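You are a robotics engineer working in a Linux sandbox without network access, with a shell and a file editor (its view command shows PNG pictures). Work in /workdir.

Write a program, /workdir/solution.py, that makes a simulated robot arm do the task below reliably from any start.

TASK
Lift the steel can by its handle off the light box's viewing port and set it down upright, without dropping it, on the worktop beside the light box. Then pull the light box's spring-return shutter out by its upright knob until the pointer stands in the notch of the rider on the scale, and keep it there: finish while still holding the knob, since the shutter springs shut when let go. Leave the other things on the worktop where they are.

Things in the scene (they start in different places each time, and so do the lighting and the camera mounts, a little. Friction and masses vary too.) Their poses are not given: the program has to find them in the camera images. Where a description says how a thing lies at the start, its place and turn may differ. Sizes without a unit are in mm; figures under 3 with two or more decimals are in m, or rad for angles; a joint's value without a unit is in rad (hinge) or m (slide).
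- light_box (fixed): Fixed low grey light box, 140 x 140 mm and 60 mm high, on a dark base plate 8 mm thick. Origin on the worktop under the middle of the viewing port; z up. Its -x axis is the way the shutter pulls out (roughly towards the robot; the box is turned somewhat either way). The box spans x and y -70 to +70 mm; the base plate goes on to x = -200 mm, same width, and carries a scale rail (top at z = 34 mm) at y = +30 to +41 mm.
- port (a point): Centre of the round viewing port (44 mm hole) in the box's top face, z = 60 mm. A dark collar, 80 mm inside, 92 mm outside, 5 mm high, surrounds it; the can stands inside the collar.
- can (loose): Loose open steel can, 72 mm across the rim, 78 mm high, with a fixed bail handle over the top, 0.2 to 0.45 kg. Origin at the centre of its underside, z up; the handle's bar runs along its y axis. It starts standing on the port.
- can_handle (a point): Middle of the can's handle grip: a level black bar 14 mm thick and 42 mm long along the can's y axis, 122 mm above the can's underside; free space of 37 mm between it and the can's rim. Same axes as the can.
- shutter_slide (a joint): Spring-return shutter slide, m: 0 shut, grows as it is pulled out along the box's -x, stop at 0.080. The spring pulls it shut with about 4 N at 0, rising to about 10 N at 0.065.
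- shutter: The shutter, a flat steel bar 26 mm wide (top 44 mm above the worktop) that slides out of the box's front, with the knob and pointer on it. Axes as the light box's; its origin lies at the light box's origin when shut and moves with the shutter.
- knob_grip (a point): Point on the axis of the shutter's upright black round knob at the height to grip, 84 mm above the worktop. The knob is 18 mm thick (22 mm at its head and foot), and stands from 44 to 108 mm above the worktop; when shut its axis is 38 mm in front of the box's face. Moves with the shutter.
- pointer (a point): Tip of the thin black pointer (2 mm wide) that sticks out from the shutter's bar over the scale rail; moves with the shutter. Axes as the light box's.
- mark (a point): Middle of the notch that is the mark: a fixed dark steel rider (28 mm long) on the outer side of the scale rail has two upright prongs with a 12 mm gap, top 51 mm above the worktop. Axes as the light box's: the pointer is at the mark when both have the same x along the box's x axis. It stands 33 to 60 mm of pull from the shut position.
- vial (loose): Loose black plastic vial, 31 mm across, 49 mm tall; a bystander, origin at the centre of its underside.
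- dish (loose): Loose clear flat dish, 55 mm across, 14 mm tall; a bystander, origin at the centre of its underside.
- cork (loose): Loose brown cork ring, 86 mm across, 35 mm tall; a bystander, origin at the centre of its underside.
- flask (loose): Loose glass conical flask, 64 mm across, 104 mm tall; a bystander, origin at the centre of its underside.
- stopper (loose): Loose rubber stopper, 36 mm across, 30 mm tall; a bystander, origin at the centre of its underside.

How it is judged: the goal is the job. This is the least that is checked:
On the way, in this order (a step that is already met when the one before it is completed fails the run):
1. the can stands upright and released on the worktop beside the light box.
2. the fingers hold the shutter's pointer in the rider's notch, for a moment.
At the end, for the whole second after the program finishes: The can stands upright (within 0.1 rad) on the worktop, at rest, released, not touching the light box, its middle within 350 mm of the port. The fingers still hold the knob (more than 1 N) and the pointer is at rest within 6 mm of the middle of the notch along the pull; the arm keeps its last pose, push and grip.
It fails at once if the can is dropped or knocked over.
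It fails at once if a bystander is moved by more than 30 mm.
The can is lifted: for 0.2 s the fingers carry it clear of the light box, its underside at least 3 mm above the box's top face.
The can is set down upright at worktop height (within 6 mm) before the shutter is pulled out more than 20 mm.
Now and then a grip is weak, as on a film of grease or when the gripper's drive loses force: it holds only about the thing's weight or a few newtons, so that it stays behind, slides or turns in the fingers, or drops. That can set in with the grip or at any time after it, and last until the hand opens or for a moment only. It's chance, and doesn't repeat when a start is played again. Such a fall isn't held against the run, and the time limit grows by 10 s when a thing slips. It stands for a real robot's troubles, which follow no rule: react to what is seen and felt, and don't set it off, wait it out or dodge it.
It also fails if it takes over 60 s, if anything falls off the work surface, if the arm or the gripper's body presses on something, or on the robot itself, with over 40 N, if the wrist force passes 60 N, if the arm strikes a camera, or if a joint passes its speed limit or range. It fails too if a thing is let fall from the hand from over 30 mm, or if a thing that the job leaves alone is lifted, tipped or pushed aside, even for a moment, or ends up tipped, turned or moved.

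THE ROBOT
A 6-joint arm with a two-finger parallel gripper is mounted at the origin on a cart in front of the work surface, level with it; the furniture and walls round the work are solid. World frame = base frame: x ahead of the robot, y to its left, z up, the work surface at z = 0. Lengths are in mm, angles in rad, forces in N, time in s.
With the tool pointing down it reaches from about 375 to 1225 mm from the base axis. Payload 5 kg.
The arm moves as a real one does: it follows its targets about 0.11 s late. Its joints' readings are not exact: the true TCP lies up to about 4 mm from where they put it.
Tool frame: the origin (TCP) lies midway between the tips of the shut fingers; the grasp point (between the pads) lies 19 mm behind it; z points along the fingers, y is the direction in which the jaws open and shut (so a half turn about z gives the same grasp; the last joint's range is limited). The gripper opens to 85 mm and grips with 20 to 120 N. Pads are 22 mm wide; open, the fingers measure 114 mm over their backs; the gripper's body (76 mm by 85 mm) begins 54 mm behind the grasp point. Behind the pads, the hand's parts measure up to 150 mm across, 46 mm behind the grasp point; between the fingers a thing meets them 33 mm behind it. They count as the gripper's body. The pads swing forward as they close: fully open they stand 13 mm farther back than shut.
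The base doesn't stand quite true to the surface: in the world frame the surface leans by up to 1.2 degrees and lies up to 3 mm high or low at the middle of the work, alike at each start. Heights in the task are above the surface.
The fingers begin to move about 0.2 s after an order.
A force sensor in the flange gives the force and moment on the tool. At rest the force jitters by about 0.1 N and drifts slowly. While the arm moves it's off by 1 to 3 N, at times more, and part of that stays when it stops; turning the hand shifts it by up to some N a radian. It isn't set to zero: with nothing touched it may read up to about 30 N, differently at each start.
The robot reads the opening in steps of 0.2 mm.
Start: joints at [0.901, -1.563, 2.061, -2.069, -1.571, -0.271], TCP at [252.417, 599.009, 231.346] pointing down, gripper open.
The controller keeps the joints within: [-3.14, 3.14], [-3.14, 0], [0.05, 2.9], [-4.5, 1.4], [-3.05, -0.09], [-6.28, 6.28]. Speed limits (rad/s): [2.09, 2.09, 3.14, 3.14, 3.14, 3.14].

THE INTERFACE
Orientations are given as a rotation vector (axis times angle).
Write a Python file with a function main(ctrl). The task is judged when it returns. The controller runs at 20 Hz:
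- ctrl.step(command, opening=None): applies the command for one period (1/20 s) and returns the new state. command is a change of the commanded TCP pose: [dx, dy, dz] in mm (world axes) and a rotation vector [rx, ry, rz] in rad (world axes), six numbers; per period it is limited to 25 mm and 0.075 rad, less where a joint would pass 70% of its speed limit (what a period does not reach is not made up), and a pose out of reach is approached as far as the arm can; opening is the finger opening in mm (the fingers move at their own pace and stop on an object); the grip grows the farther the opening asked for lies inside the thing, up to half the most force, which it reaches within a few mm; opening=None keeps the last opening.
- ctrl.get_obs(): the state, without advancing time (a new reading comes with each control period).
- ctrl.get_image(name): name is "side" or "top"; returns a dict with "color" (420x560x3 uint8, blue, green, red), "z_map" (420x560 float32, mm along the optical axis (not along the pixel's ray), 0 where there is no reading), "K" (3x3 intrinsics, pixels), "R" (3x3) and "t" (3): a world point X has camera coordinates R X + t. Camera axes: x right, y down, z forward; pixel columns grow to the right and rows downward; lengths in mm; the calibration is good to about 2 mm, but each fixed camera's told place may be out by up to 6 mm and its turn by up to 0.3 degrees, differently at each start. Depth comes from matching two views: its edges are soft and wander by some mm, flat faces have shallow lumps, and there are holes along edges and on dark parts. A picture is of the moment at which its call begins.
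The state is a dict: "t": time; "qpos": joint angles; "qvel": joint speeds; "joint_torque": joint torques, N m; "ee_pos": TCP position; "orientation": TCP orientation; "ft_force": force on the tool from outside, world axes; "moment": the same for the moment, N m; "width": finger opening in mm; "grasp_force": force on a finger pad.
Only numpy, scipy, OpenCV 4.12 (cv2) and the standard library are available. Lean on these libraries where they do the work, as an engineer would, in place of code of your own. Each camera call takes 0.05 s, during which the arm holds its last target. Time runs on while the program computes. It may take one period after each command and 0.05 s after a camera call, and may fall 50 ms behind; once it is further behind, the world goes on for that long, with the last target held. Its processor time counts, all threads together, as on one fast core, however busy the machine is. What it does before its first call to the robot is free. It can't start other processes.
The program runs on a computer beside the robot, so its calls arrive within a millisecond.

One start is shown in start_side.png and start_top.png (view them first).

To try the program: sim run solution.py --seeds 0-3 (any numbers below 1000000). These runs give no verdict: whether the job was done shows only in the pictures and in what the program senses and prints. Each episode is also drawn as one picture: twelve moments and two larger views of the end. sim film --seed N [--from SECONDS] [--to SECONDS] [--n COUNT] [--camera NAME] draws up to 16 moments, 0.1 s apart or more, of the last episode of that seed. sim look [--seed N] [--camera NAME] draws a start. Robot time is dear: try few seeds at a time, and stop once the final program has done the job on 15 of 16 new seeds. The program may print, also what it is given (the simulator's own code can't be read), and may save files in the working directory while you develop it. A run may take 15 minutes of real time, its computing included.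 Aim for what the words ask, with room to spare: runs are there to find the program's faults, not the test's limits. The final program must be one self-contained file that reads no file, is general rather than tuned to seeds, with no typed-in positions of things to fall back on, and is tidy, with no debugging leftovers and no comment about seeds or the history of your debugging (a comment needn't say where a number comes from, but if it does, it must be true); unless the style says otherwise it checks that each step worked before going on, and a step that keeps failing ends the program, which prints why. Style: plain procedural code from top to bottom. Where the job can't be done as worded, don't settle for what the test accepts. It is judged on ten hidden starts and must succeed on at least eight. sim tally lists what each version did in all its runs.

View /workdir/start_side.png

View /workdir/start_top.png

```bash
cd /workdir; ls -la; sim --help; nproc; python3 -V
```

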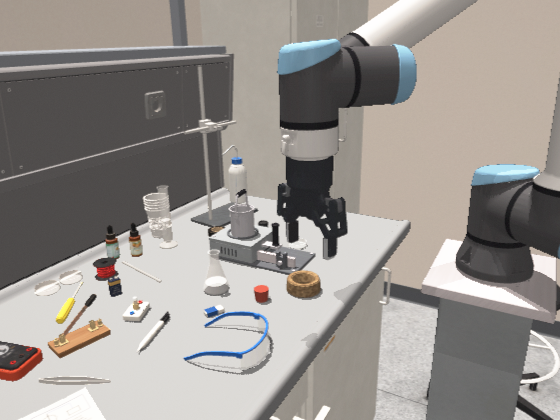

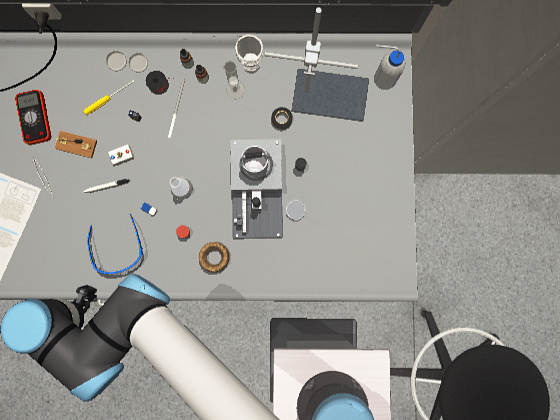

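```text
total 676
drwxr-xr-x  3 agent agent   4096 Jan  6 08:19 .
drwxr-xr-x 23 root  root    4096 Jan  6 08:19 ..
drwxr-xr-x  2 agent agent   4096 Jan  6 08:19 pics
-rw-r--r--  1 agent agent 297702 Jan  1  1970 start_side.png
-rw-r--r--  1 agent agent 380742 Jan  1  1970 start_top.png
usage: sim [-h] {run,look,film,tally} ...

positional arguments:
  {run,look,film,tally}

options:
  -h, --help            show this help message and exit
4
Python 3.13.15
```

```bash
cd /workdir; sim run --help; sim look --help; sim film --help; ls pics
cat > cap.py <<'E'
import numpy as np, pickle, time, os
def main(ctrl):
    d={'obs':ctrl.get_obs()}
    for n in('top','side'):
        d[n]=[ctrl.get_image(n) for _ in range(4)]
    print(d['obs'])
    for n in('top','side'):
        i=d[n][0]; print(i['K'],i['R'],i['t'],-np.array(i['R']).T@i['t'])
    os.makedirs('data',exist_ok=True)
    pickle.dump(d,open('data/cap_%d.pkl'%int(time.time()*1000),'wb'))
E
sim run cap.py --seeds 0-1; ls data pics
```

```text
usage: sim run [-h] [--seeds SEEDS] [--film] program

positional arguments:
  program

options:
  -h, --help     show this help message and exit
  --seeds SEEDS
  --film
usage: sim look [-h] [--seed SEED] [--camera CAMERA]

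options:
  -h, --help       show this help message and exit
  --seed SEED
  --camera CAMERA
usage: sim film [-h] [--seed SEED] [--from START] [--to STOP] [--n N]
                [--camera CAMERA]

options:
  -h, --help       show this help message and exit
  --seed SEED
  --from START
  --to STOP
  --n N
  --camera CAMERA
seed 0: ran (1.7 s)
  peaks (forces smoothed over 0.04 s; joint_speed as a share of its limit): {'wrist_N': 0.03, 'joint_speed': 0.0}
  printed:
    {'t': 0.0, 'qpos': array([ 0.90099799, -1.56330087,  2.06120358, -2.06879934, -1.57079952,
           -0.27100515]), 'qvel': array([ 0.00210542, -0.00107075, -0.0039346 , -0.00147931, -0.00316806,
           -0.00023121]), 'joint_torque': array([-1.25188797e-01, -4.25342303e+01, -4.12492285e+01, -4.12025040e+00,
           -1.56133817e-02,  9.04100534e-03]), 'ee_pos': array([252.41626979, 599.00661352, 231.3443841 ]), 'orientation': array([-2.61742158e+00, -1.73739244e+00, -1.51342704e-04]), 'ft_force': array([  6.55478923,  12.33183172, -20.63881891]), 'moment': array([ 0.29663953, -0.3821963 , -0.13354686]), 'grasp_force': 0.0, 'width': 85.47}
    [[560.83242481   0.         275.52470951]
     [  0.         560.83242481 202.20261945]
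     [  0.           0.           1.        ]] [[ 0.00264814 -0.99996769 -0.00758949]
     [-0.99374861 -0.00178445 -0.11162664]
     [ 0.1116095   0.00783765 -0.99372123]] [ 158.1862361   553.91813874 1513.64653649] [ 381.0991576   147.30613984 1567.17528068]
    [[469.17117616   0.         283.18150952]
     [  0.         469.17117616 207.40789053]
     [  0.           0.           1.        ]] [[-0.87667969 -0.48078165 -0.01678456]
     [-0.15210095  0.31011034 -0.93845452]
     [ 0.45639678 -0.82017107 -0.34499478]] [ 523.88864547  154.7557539  1245.519548  ] [ -85.63007561 1225.4237869   583.72222273]
seed 1: ran (1.7 s)
  peaks (forces smoothed over 0.04 s; joint_speed as a share of its limit): {'wrist_N': 0.03, 'joint_speed': 0.0}
  printed:
    {'t': 0.0, 'qpos': array([ 0.90100041, -1.56329865,  2.06120021, -2.06880174, -1.57079884,
           -0.27099876]), 'qvel': array([-4.88112633e-04,  7.57511970e-04, -3.38144355e-03, -7.44964358e-05,
            4.04892579e-03,  3.04123503e-03]), 'joint_torque': array([-1.20267356e-01, -4.25639902e+01, -4.12379960e+01, -4.11688006e+00,
            9.46518855e-03,  2.10971909e-02]), 'ee_pos': array([252.41634652, 599.00946905, 231.3453817 ]), 'orientation': array([-2.61742357e+00, -1.73738627e+00, -1.56331893e-04]), 'ft_force': array([  1.76279407, -11.94628676,  -5.32712473]), 'moment': array([-0.12472651,  0.05091516, -0.14660729]), 'grasp_force': 0.0, 'width': 85.47}
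    [[560.83242481   0.         275.52470951]
     [  0.         560.83242481 202.20261945]
     [  0.           0.           1.        ]] [[-0.01924412 -0.99980025 -0.00539709]
     [-0.99581168  0.01964936 -0.08929163]
     [ 0.08937984  0.00365615 -0.9959909 ]] [ 152.39328949  516.10910147 1521.78708085] [ 380.86305629  136.65776177 1562.59278996]
    [[469.17117616   0.         283.18150952]
     [  0.         469.17117616 207.40789053]
     [  0.           0.           1.        ]] [[-0.88494771 -0.46559721 -0.0093165 ]
     [-0.16253879  0.32755701 -0.93074569]
     [ 0.43640428 -0.82214697 -0.36554843]] [ 518.26889722  150.87981153 1262.93295495] [ -67.98465601 1230.19931804  606.92235129]
2 run
data:
cap_1799223632901.pkl
cap_1799223633449.pkl

pics:
```

```bash
cd /workdir; sed -i '/print/d;/for n in(.top.,.side.):$/{n;/i=d/d}' cap.py; cat > cap.py <<'E'
import numpy as np, pickle, time, os
def main(ctrl):
    d={'obs':ctrl.get_obs()}
    for n in('top','side'):
        d[n]=[ctrl.get_image(n) for _ in range(4)]
    pickle.dump(d,open('data/cap_%d.pkl'%int(time.time()*1000),'wb'))
E
sim run cap.py --seeds 2-7 | grep seed; cd data; i=0; for f in cap_*; do mv $f s$i.pkl; i=$((i+1)); done; cd ..
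cat > v.py <<'E'
import pickle,cv2,numpy as np
D=[pickle.load(open(f'data/s{i}.pkl','rb')) for i in range(8)]
cv2.imwrite('a.png',np.vstack([np.hstack([cv2.resize(D[r*4+c]['top'][0]['color'][30:310,130:410],None,fx=1.7,fy=1.7,interpolation=cv2.INTER_CUBIC) for c in range(4)]) for r in range(2)]))
cv2.imwrite('b.png',np.vstack([np.hstack([cv2.resize(D[r*4+c]['side'][0]['color'][150:330,170:410],None,fx=2,fy=2,interpolation=cv2.INTER_CUBIC) for c in range(4)]) for r in range(2)]))
E
python3 v.py; python3 -c "import matplotlib"
```

View /workdir/a.png

View /workdir/b.png

```text
seed 2: ran (1.7 s)
seed 3: ran (1.7 s)
seed 4: ran (1.7 s)
seed 5: ran (1.7 s)
seed 6: ran (1.7 s)
seed 7: ran (1.7 s)
Traceback (most recent call last):
  File "<string>", line 1, in <module>
    import matplotlib
ModuleNotFoundError: No module named 'matplotlib'
```

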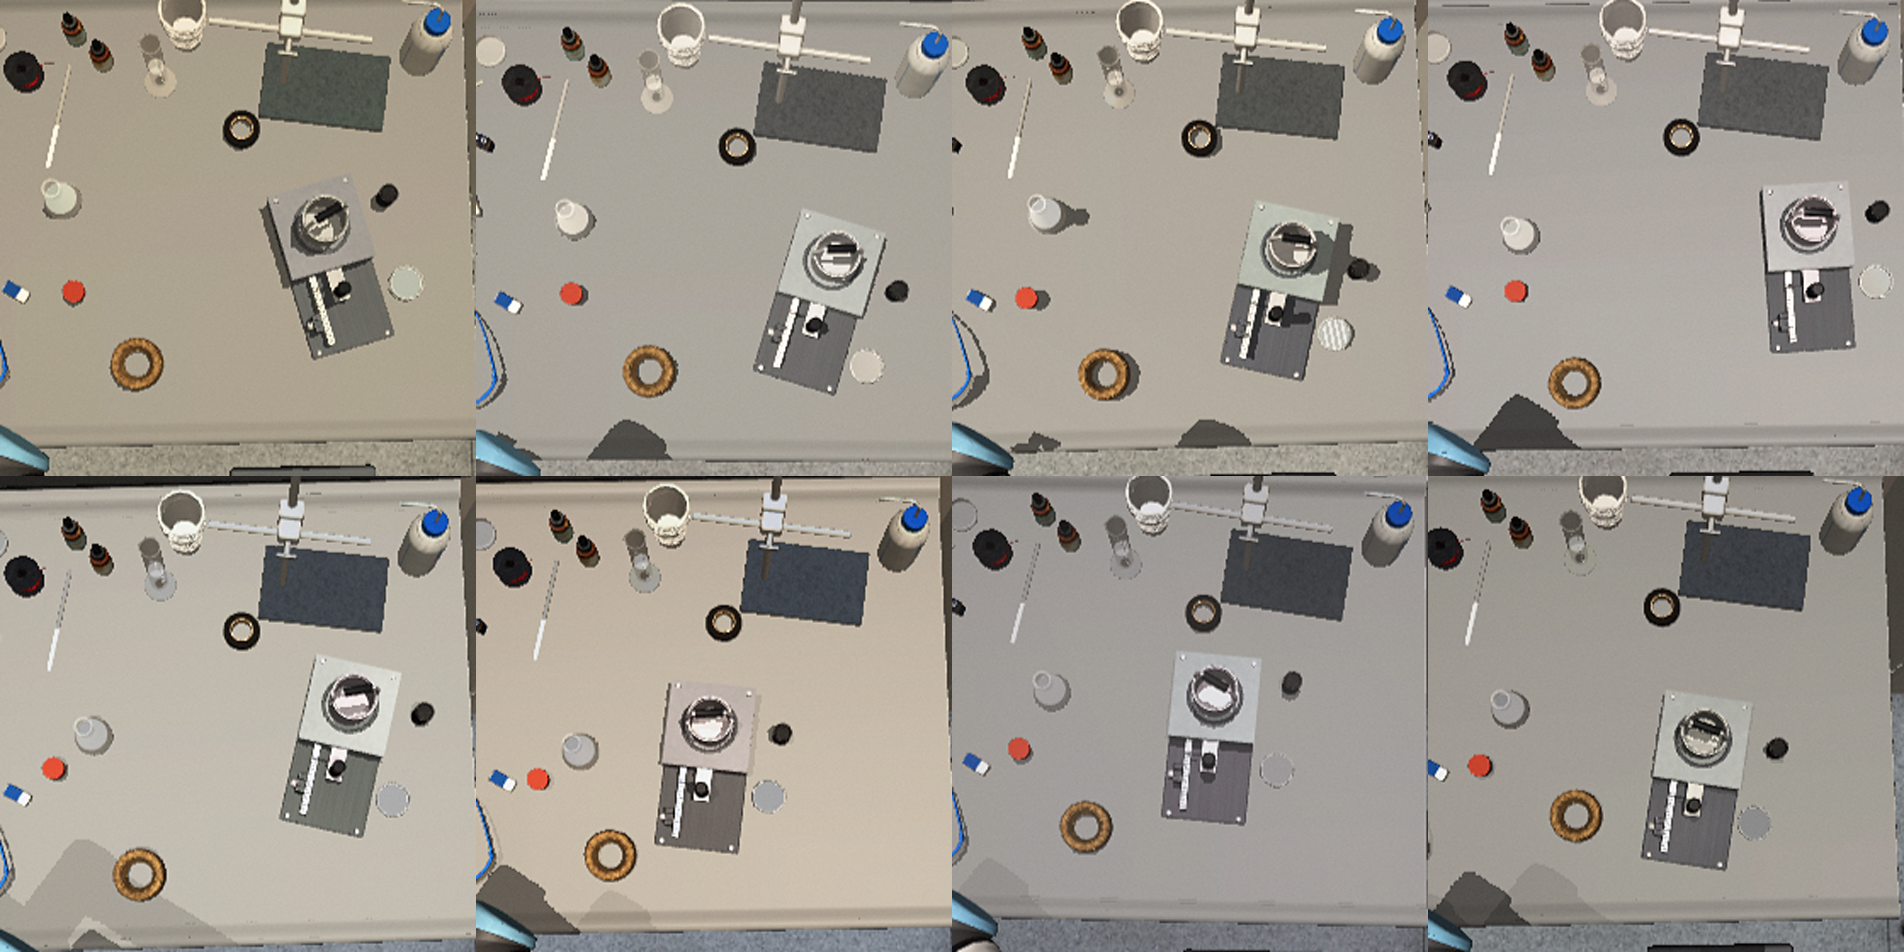

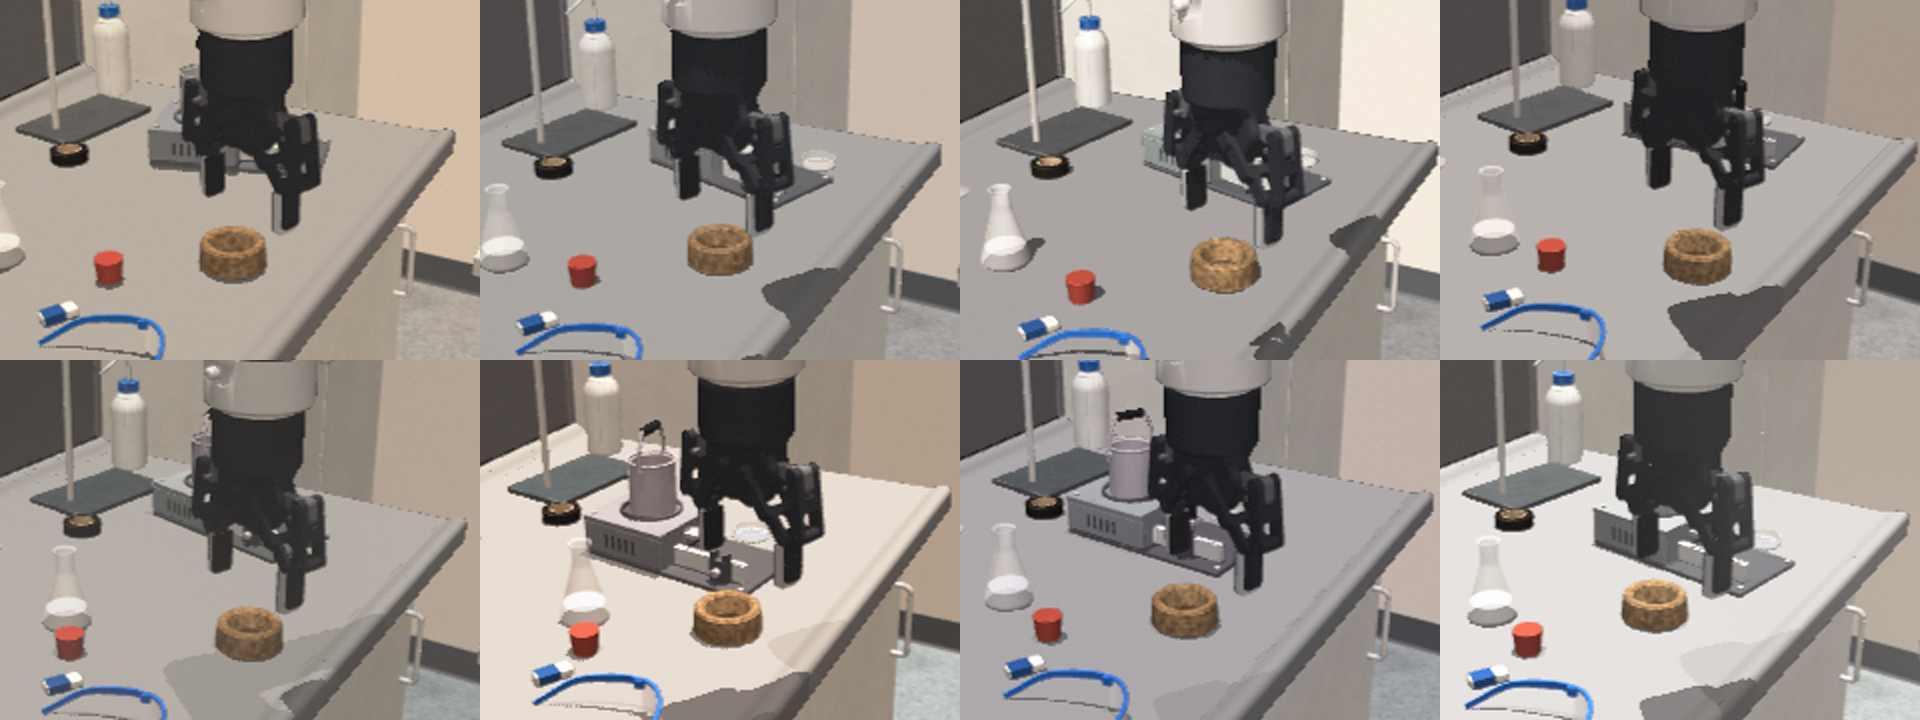

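```bash
cd /workdir; cat > v.py <<'E'
import pickle,cv2,numpy as np
D=[pickle.load(open(f'data/s{i}.pkl','rb')) for i in range(8)]
def cloud(im):
    z=im['z_map'];v,u=np.indices(z.shape);K=im['K']
    P=np.stack([(u-K[0,2])/K[0,0]*z,(v-K[1,2])/K[1,1]*z,z],-1)
    return (P-im['t'])@im['R']
cs=[(320,185),(333,205),(325,200),(354,185),(330,187),(264,200),(280,180),(290,207)]
rows=[]
for i in (0,1,2,5):
    x,y=cs[i];sl=np.s_[y-60:y+60,x-40:x+40]
    ims=D[i]['top']
    c=ims[0]['color'][sl];cm=np.mean([m['color'] for m in ims],0).astype(np.uint8)[sl]
    h=cloud(ims[0])[...,2][sl];hh=cv2.applyColorMap(np.clip((h+10)*1.3,0,255).astype(np.uint8),cv2.COLORMAP_TURBO);hh[ims[0]['z_map'][sl]==0]=0
    rows.append(np.vstack([cv2.resize(a,None,fx=6,fy=6,interpolation=cv2.INTER_NEAREST) for a in (c,hh)]))
    print(np.std([m['color'] for m in ims],0).mean(), np.median(np.std([m['z_map'] for m in ims],0)))
cv2.imwrite('a.png',np.hstack(rows))
cv2.imwrite('b.png',cv2.resize(D[5]['side'][0]['color'][170:310,210:340],None,fx=8,fy=8,interpolation=cv2.INTER_NEAREST))
E
python3 v.py; sim look --seed 5; sim look --seed 5 --camera x
```

View /workdir/a.png

View /workdir/b.png

```text
1.1499614451551778 4.083888
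1.1191936360145351 4.0434
1.1233646168770832 4.19705
1.1466267426999757 4.3119726
picture: /workdir/pics/look_1.png
refused: cameras: side, top
```

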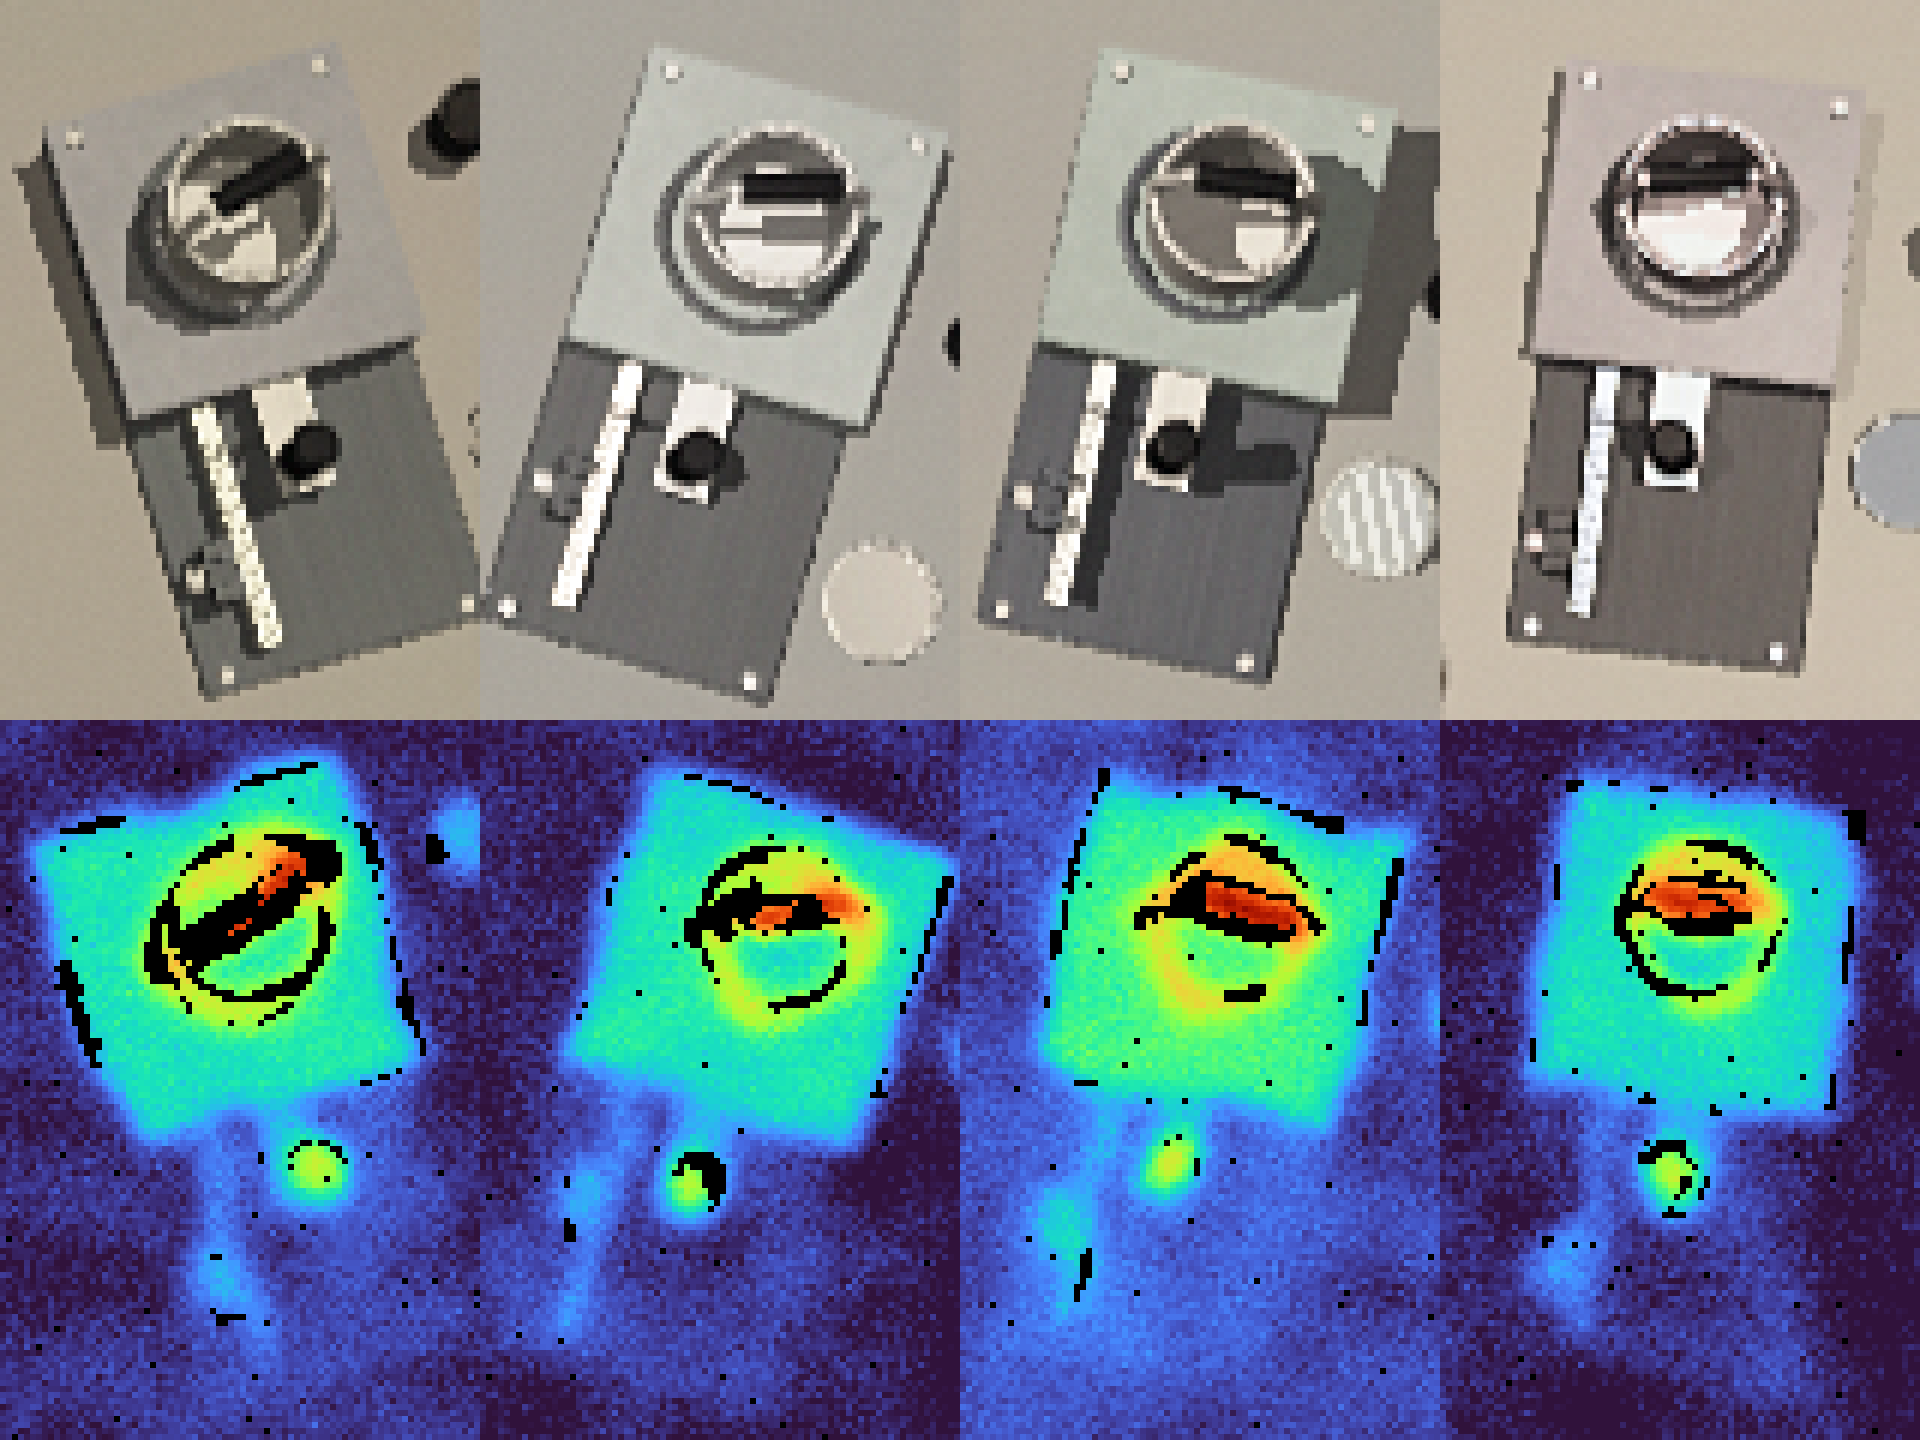

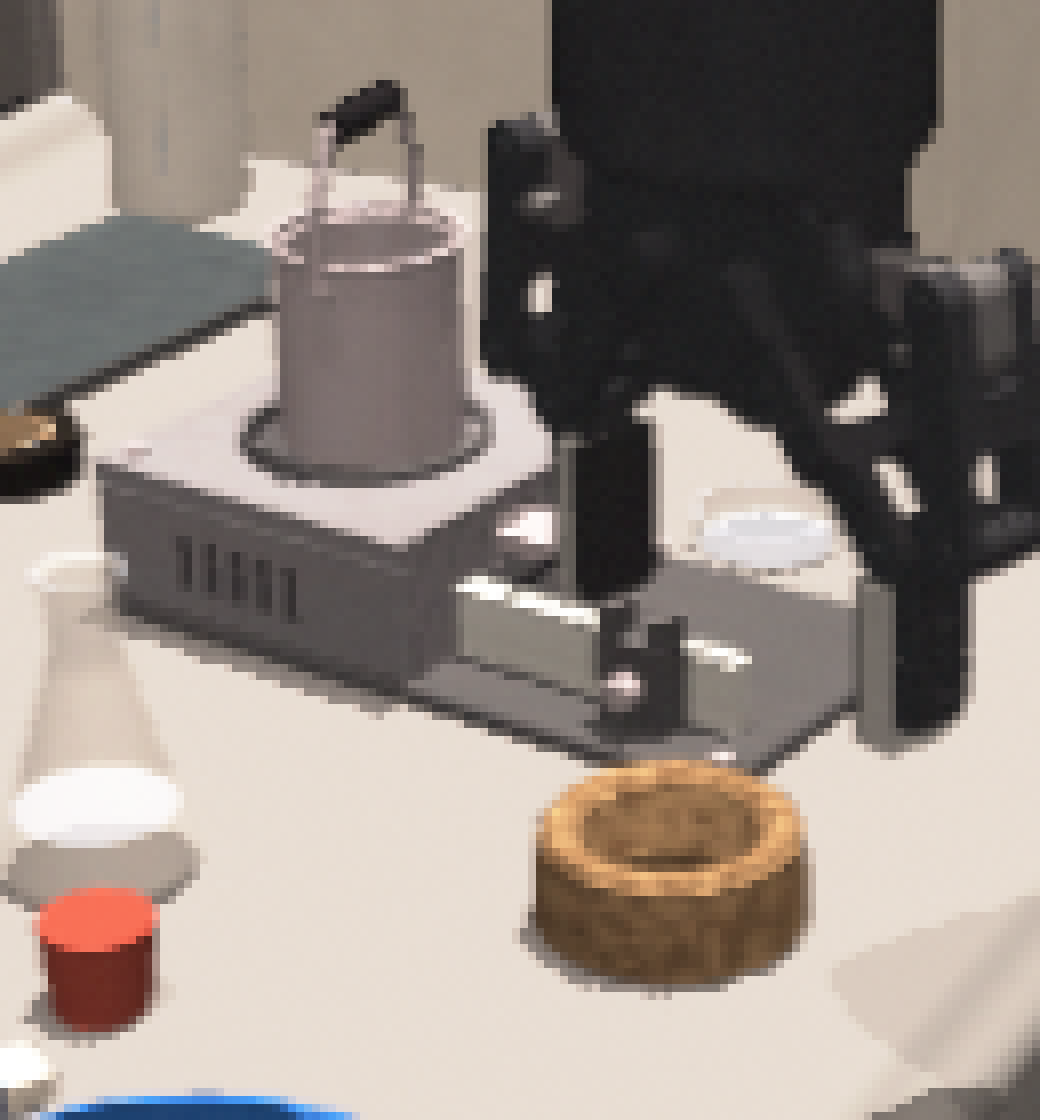

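```bash
cd /workdir; cat > vis.py <<'E'
import cv2, numpy as np
from scipy import ndimage, optimize
from scipy.spatial.transform import Rotation
def project(cam,p):
    q=(np.asarray(p,float)@cam['R'].T+cam['t'])@cam['K'].T
    return q[...,:2]/q[...,2:]
def sample(cam,img,p):
    uv=project(cam,p)
    return ndimage.map_coordinates(img,[uv[...,1],uv[...,0]],order=1,mode='nearest')
def merge(shots):
    cam={k:np.asarray(shots[0][k],float) for k in 'KRt'}
    cam['color']=np.mean([s['color'] for s in shots],0,dtype=np.float32)
    cam['grey']=cam['color'].mean(2)
    z=np.array([s['z_map'] for s in shots]); n=(z>0).sum(0)
    z=z.sum(0)/np.maximum(n,1); cam['valid']=n>0
    v,u=np.indices(z.shape)
    rays=np.dstack([u,v,np.ones_like(u)])@np.linalg.inv(cam['K']).T
    cam['xyz']=(rays*z[...,None]-cam['t'])@cam['R']
    return cam
def fit_plane(cam):
    p=cam['xyz'][::3,::3][cam['valid'][::3,::3]]
    p=p[(abs(p[:,2])<30)&(p[:,0]>350)]
    A=np.c_[p[:,:2],np.ones(len(p))]
    return optimize.least_squares(lambda c:A@c-p[:,2],np.zeros(3),jac=lambda c:A,loss='cauchy',f_scale=4).x
def frame(plane,x,y,yaw,dz=0):
    n=np.array([-plane[0],-plane[1],1]);n/=np.linalg.norm(n)
    ey=np.cross(n,[np.cos(yaw),np.sin(yaw),0]);ey/=np.linalg.norm(ey)
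    return np.c_[np.cross(ey,n),ey,n,[x,y,plane@[x,y,1]+dz]]
def at(F,p): return np.asarray(p,float)@F[:,:3].T+F[:,3]
def grid(xs,ys,z):
    X,Y=np.meshgrid(xs,ys,indexing='ij');return np.dstack([X,Y,np.full(X.shape,z)])
def coarse(cam,plane):
    h=cam['xyz'][...,2]-cam['xyz'][...,:2]@plane[:2]-plane[2]
    idx=ndimage.distance_transform_edt(~cam['valid'],return_distances=False,return_indices=True)
    h=np.clip(h[tuple(idx)],-10,70)
    xs,ys=np.arange(150,1300,4.),np.arange(-700,700,4.)
    m=sample(cam,h,grid(xs,ys,55)).astype(np.float32)
    o=np.arange(-220,221,4.);g=grid(o,o,0)
    best=[]
    for yaw in np.arange(-.8,.81,.05):
        x=g[...,0]*np.cos(yaw)+g[...,1]*np.sin(yaw);y=g[...,1]*np.cos(yaw)-g[...,0]*np.sin(yaw)
        t=np.where((x>-200)&(x<70)&(abs(y)<70),8,0)
        t[(x>-185)&(x<0)&(abs(y-35)<6)]=25
        t[(np.maximum(abs(x),abs(y))<70)|(np.hypot(x+108,y)<13)]=60
        w=(x>-215)&(x<95)&(abs(y)<95)
        t=np.where(w,t-t[w].mean(),0).astype(np.float32);t/=np.linalg.norm(t)
        _,s,_,(j,i)=cv2.minMaxLoc(cv2.matchTemplate(m,t,cv2.TM_CCORR))
        best.append((s,xs[i]+220,ys[j]+220,yaw))
    return max(best)
EDGES=[((-70,-66,60),(-70,66,60),(1,0,0),1),((70,-66,60),(70,66,60),(1,0,0),0),
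 ((-66,70,60),(66,70,60),(0,1,0),0),((-66,-70,60),(66,-70,60),(0,1,0),0),
 ((-200,-66,8),(-200,66,8),(-1,0,0),1),((-196,70,8),(-90,70,8),(0,1,0),1),((-196,-70,8),(-90,-70,8),(0,-1,0),1),
 ((-180,30,34),(-78,30,34),(0,1,0),1),((-180,41,34),(-78,41,34),(0,-1,0),1)]
def refine(cam,plane,x0):
    P=np.array([np.linspace(a,b,30) for a,b,_,_ in EDGES]);N=np.array([e[2] for e in EDGES])[:,None];S=np.array([e[3] for e in EDGES])
    def cost(q,d,img):
        F=frame(plane,q[0],q[1],q[2]/100,q[3])
        g=(sample(cam,img,at(F,P+d*N))-sample(cam,img,at(F,P-d*N))).mean(1)
        return -np.where(S,g,abs(g)).sum()
    q=np.array([x0[0],x0[1],x0[2]*100,0])
    for d,s in((5,1.5),(2,.5)):
        img=cv2.GaussianBlur(cam['grey'],(0,0),s)
        r=optimize.minimize(cost,q,(d,img),method='Nelder-Mead',options=dict(initial_simplex=q+np.vstack([np.zeros(4),np.eye(4)*d]),xatol=.05,fatol=.05));q=r.x
    return q,r.fun
E
cat > v.py <<'E'
import pickle,time
from vis import *
D=[pickle.load(open(f'data/s{i}.pkl','rb')) for i in range(8)]
R=[];R2=[]
for d in D:
    t=time.time();cam=merge(d['top']);pl=fit_plane(cam);c=coarse(cam,pl);q,f=refine(cam,pl,c[1:])
    print((pl[:2]*57.3).round(2),round(pl@[700,0,1],1),np.round(c,2),q.round(1),round(f),round(time.time()-t,2), (fit_plane(merge(d['side']))[:2]*57.3).round(2))
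    F=frame(pl,q[0],q[1],q[2]/100,q[3])
    for z,L in((36,R),(60,R2)):
        uv=project(cam,at(F,grid(np.arange(-60,-210,-1/3),np.arange(80,-80,-1/3),z))).astype(np.float32)
        L.append(cv2.remap(cam['color'],uv,None,cv2.INTER_CUBIC))
cv2.imwrite('a.png',np.vstack([np.hstack(R[:4]),np.hstack(R[4:])]))
m=cv2.resize(np.mean(R,0),None,fx=2,fy=2)
for x in range(-70,-210,-10): cv2.putText(m,str(x),(0,(-60-x)*6+4),0,.4,(0,0,255));cv2.line(m,(40,(-60-x)*6),(60,(-60-x)*6),(0,0,255))
cv2.imwrite('b.png',m)
E
python3 v.py
```

View /workdir/a.png

View /workdir/b.png

```text
[-0.01  0.68] -2.7 [1.53008e+03 6.22000e+02 2.40000e+01 2.50000e-01] [620.6  24.3  26.4  10.7] -520 0.43 [0.06 0.43]
[0.1  0.53] -5.7 [ 1.54056e+03  6.02000e+02 -1.20000e+01 -3.00000e-01] [601.4 -11.7 -29.5   8.9] -600 0.33 [-0.08  0.57]
[0.25 0.57] 6.4 [ 1.50531e+03  5.98000e+02  4.00000e+00 -2.50000e-01] [599.5   3.3 -24.5   9.5] -557 0.48 [0.32 0.73]
[0.06 0.25] -1.4 [ 1.52234e+03  8.54000e+02 -4.72000e+02  5.00000e-02] [ 8.490e+02 -4.727e+02  4.000e-01 -2.400e+00] -34 0.4 [0.06 0.15]
[-0.    0.51] 2.6 [ 1.50099e+03  8.46000e+02 -4.60000e+02  5.00000e-02] [ 8.364e+02 -4.549e+02 -5.000e-01  6.200e+00] -42 0.25 [-0.15  0.55]
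[0.02 0.53] -8.8 [ 1.50554e+03  8.50000e+02 -4.60000e+02  5.00000e-02] [ 635.   -51.2   -7.2 1146.1] -104 0.36 [0.17 0.5 ]
[0.24 0.38] -0.7 [ 1.51724e+03  6.50000e+02  1.16000e+02 -5.00000e-02] [646.4 115.6  -7.3  12.4] -488 0.25 [0.46 0.4 ]
[0.4  0.54] 3.0 [ 1.50988e+03  5.74000e+02  8.00000e+01 -1.50000e-01] [574.7  79.8 -16.4   3.4] -572 0.27 [0.09 0.45]
[ WARN:0@4.987] global loadsave.cpp:1063 imwrite_ Unsupported depth image for selected encoder is fallbacked to CV_8U.
```

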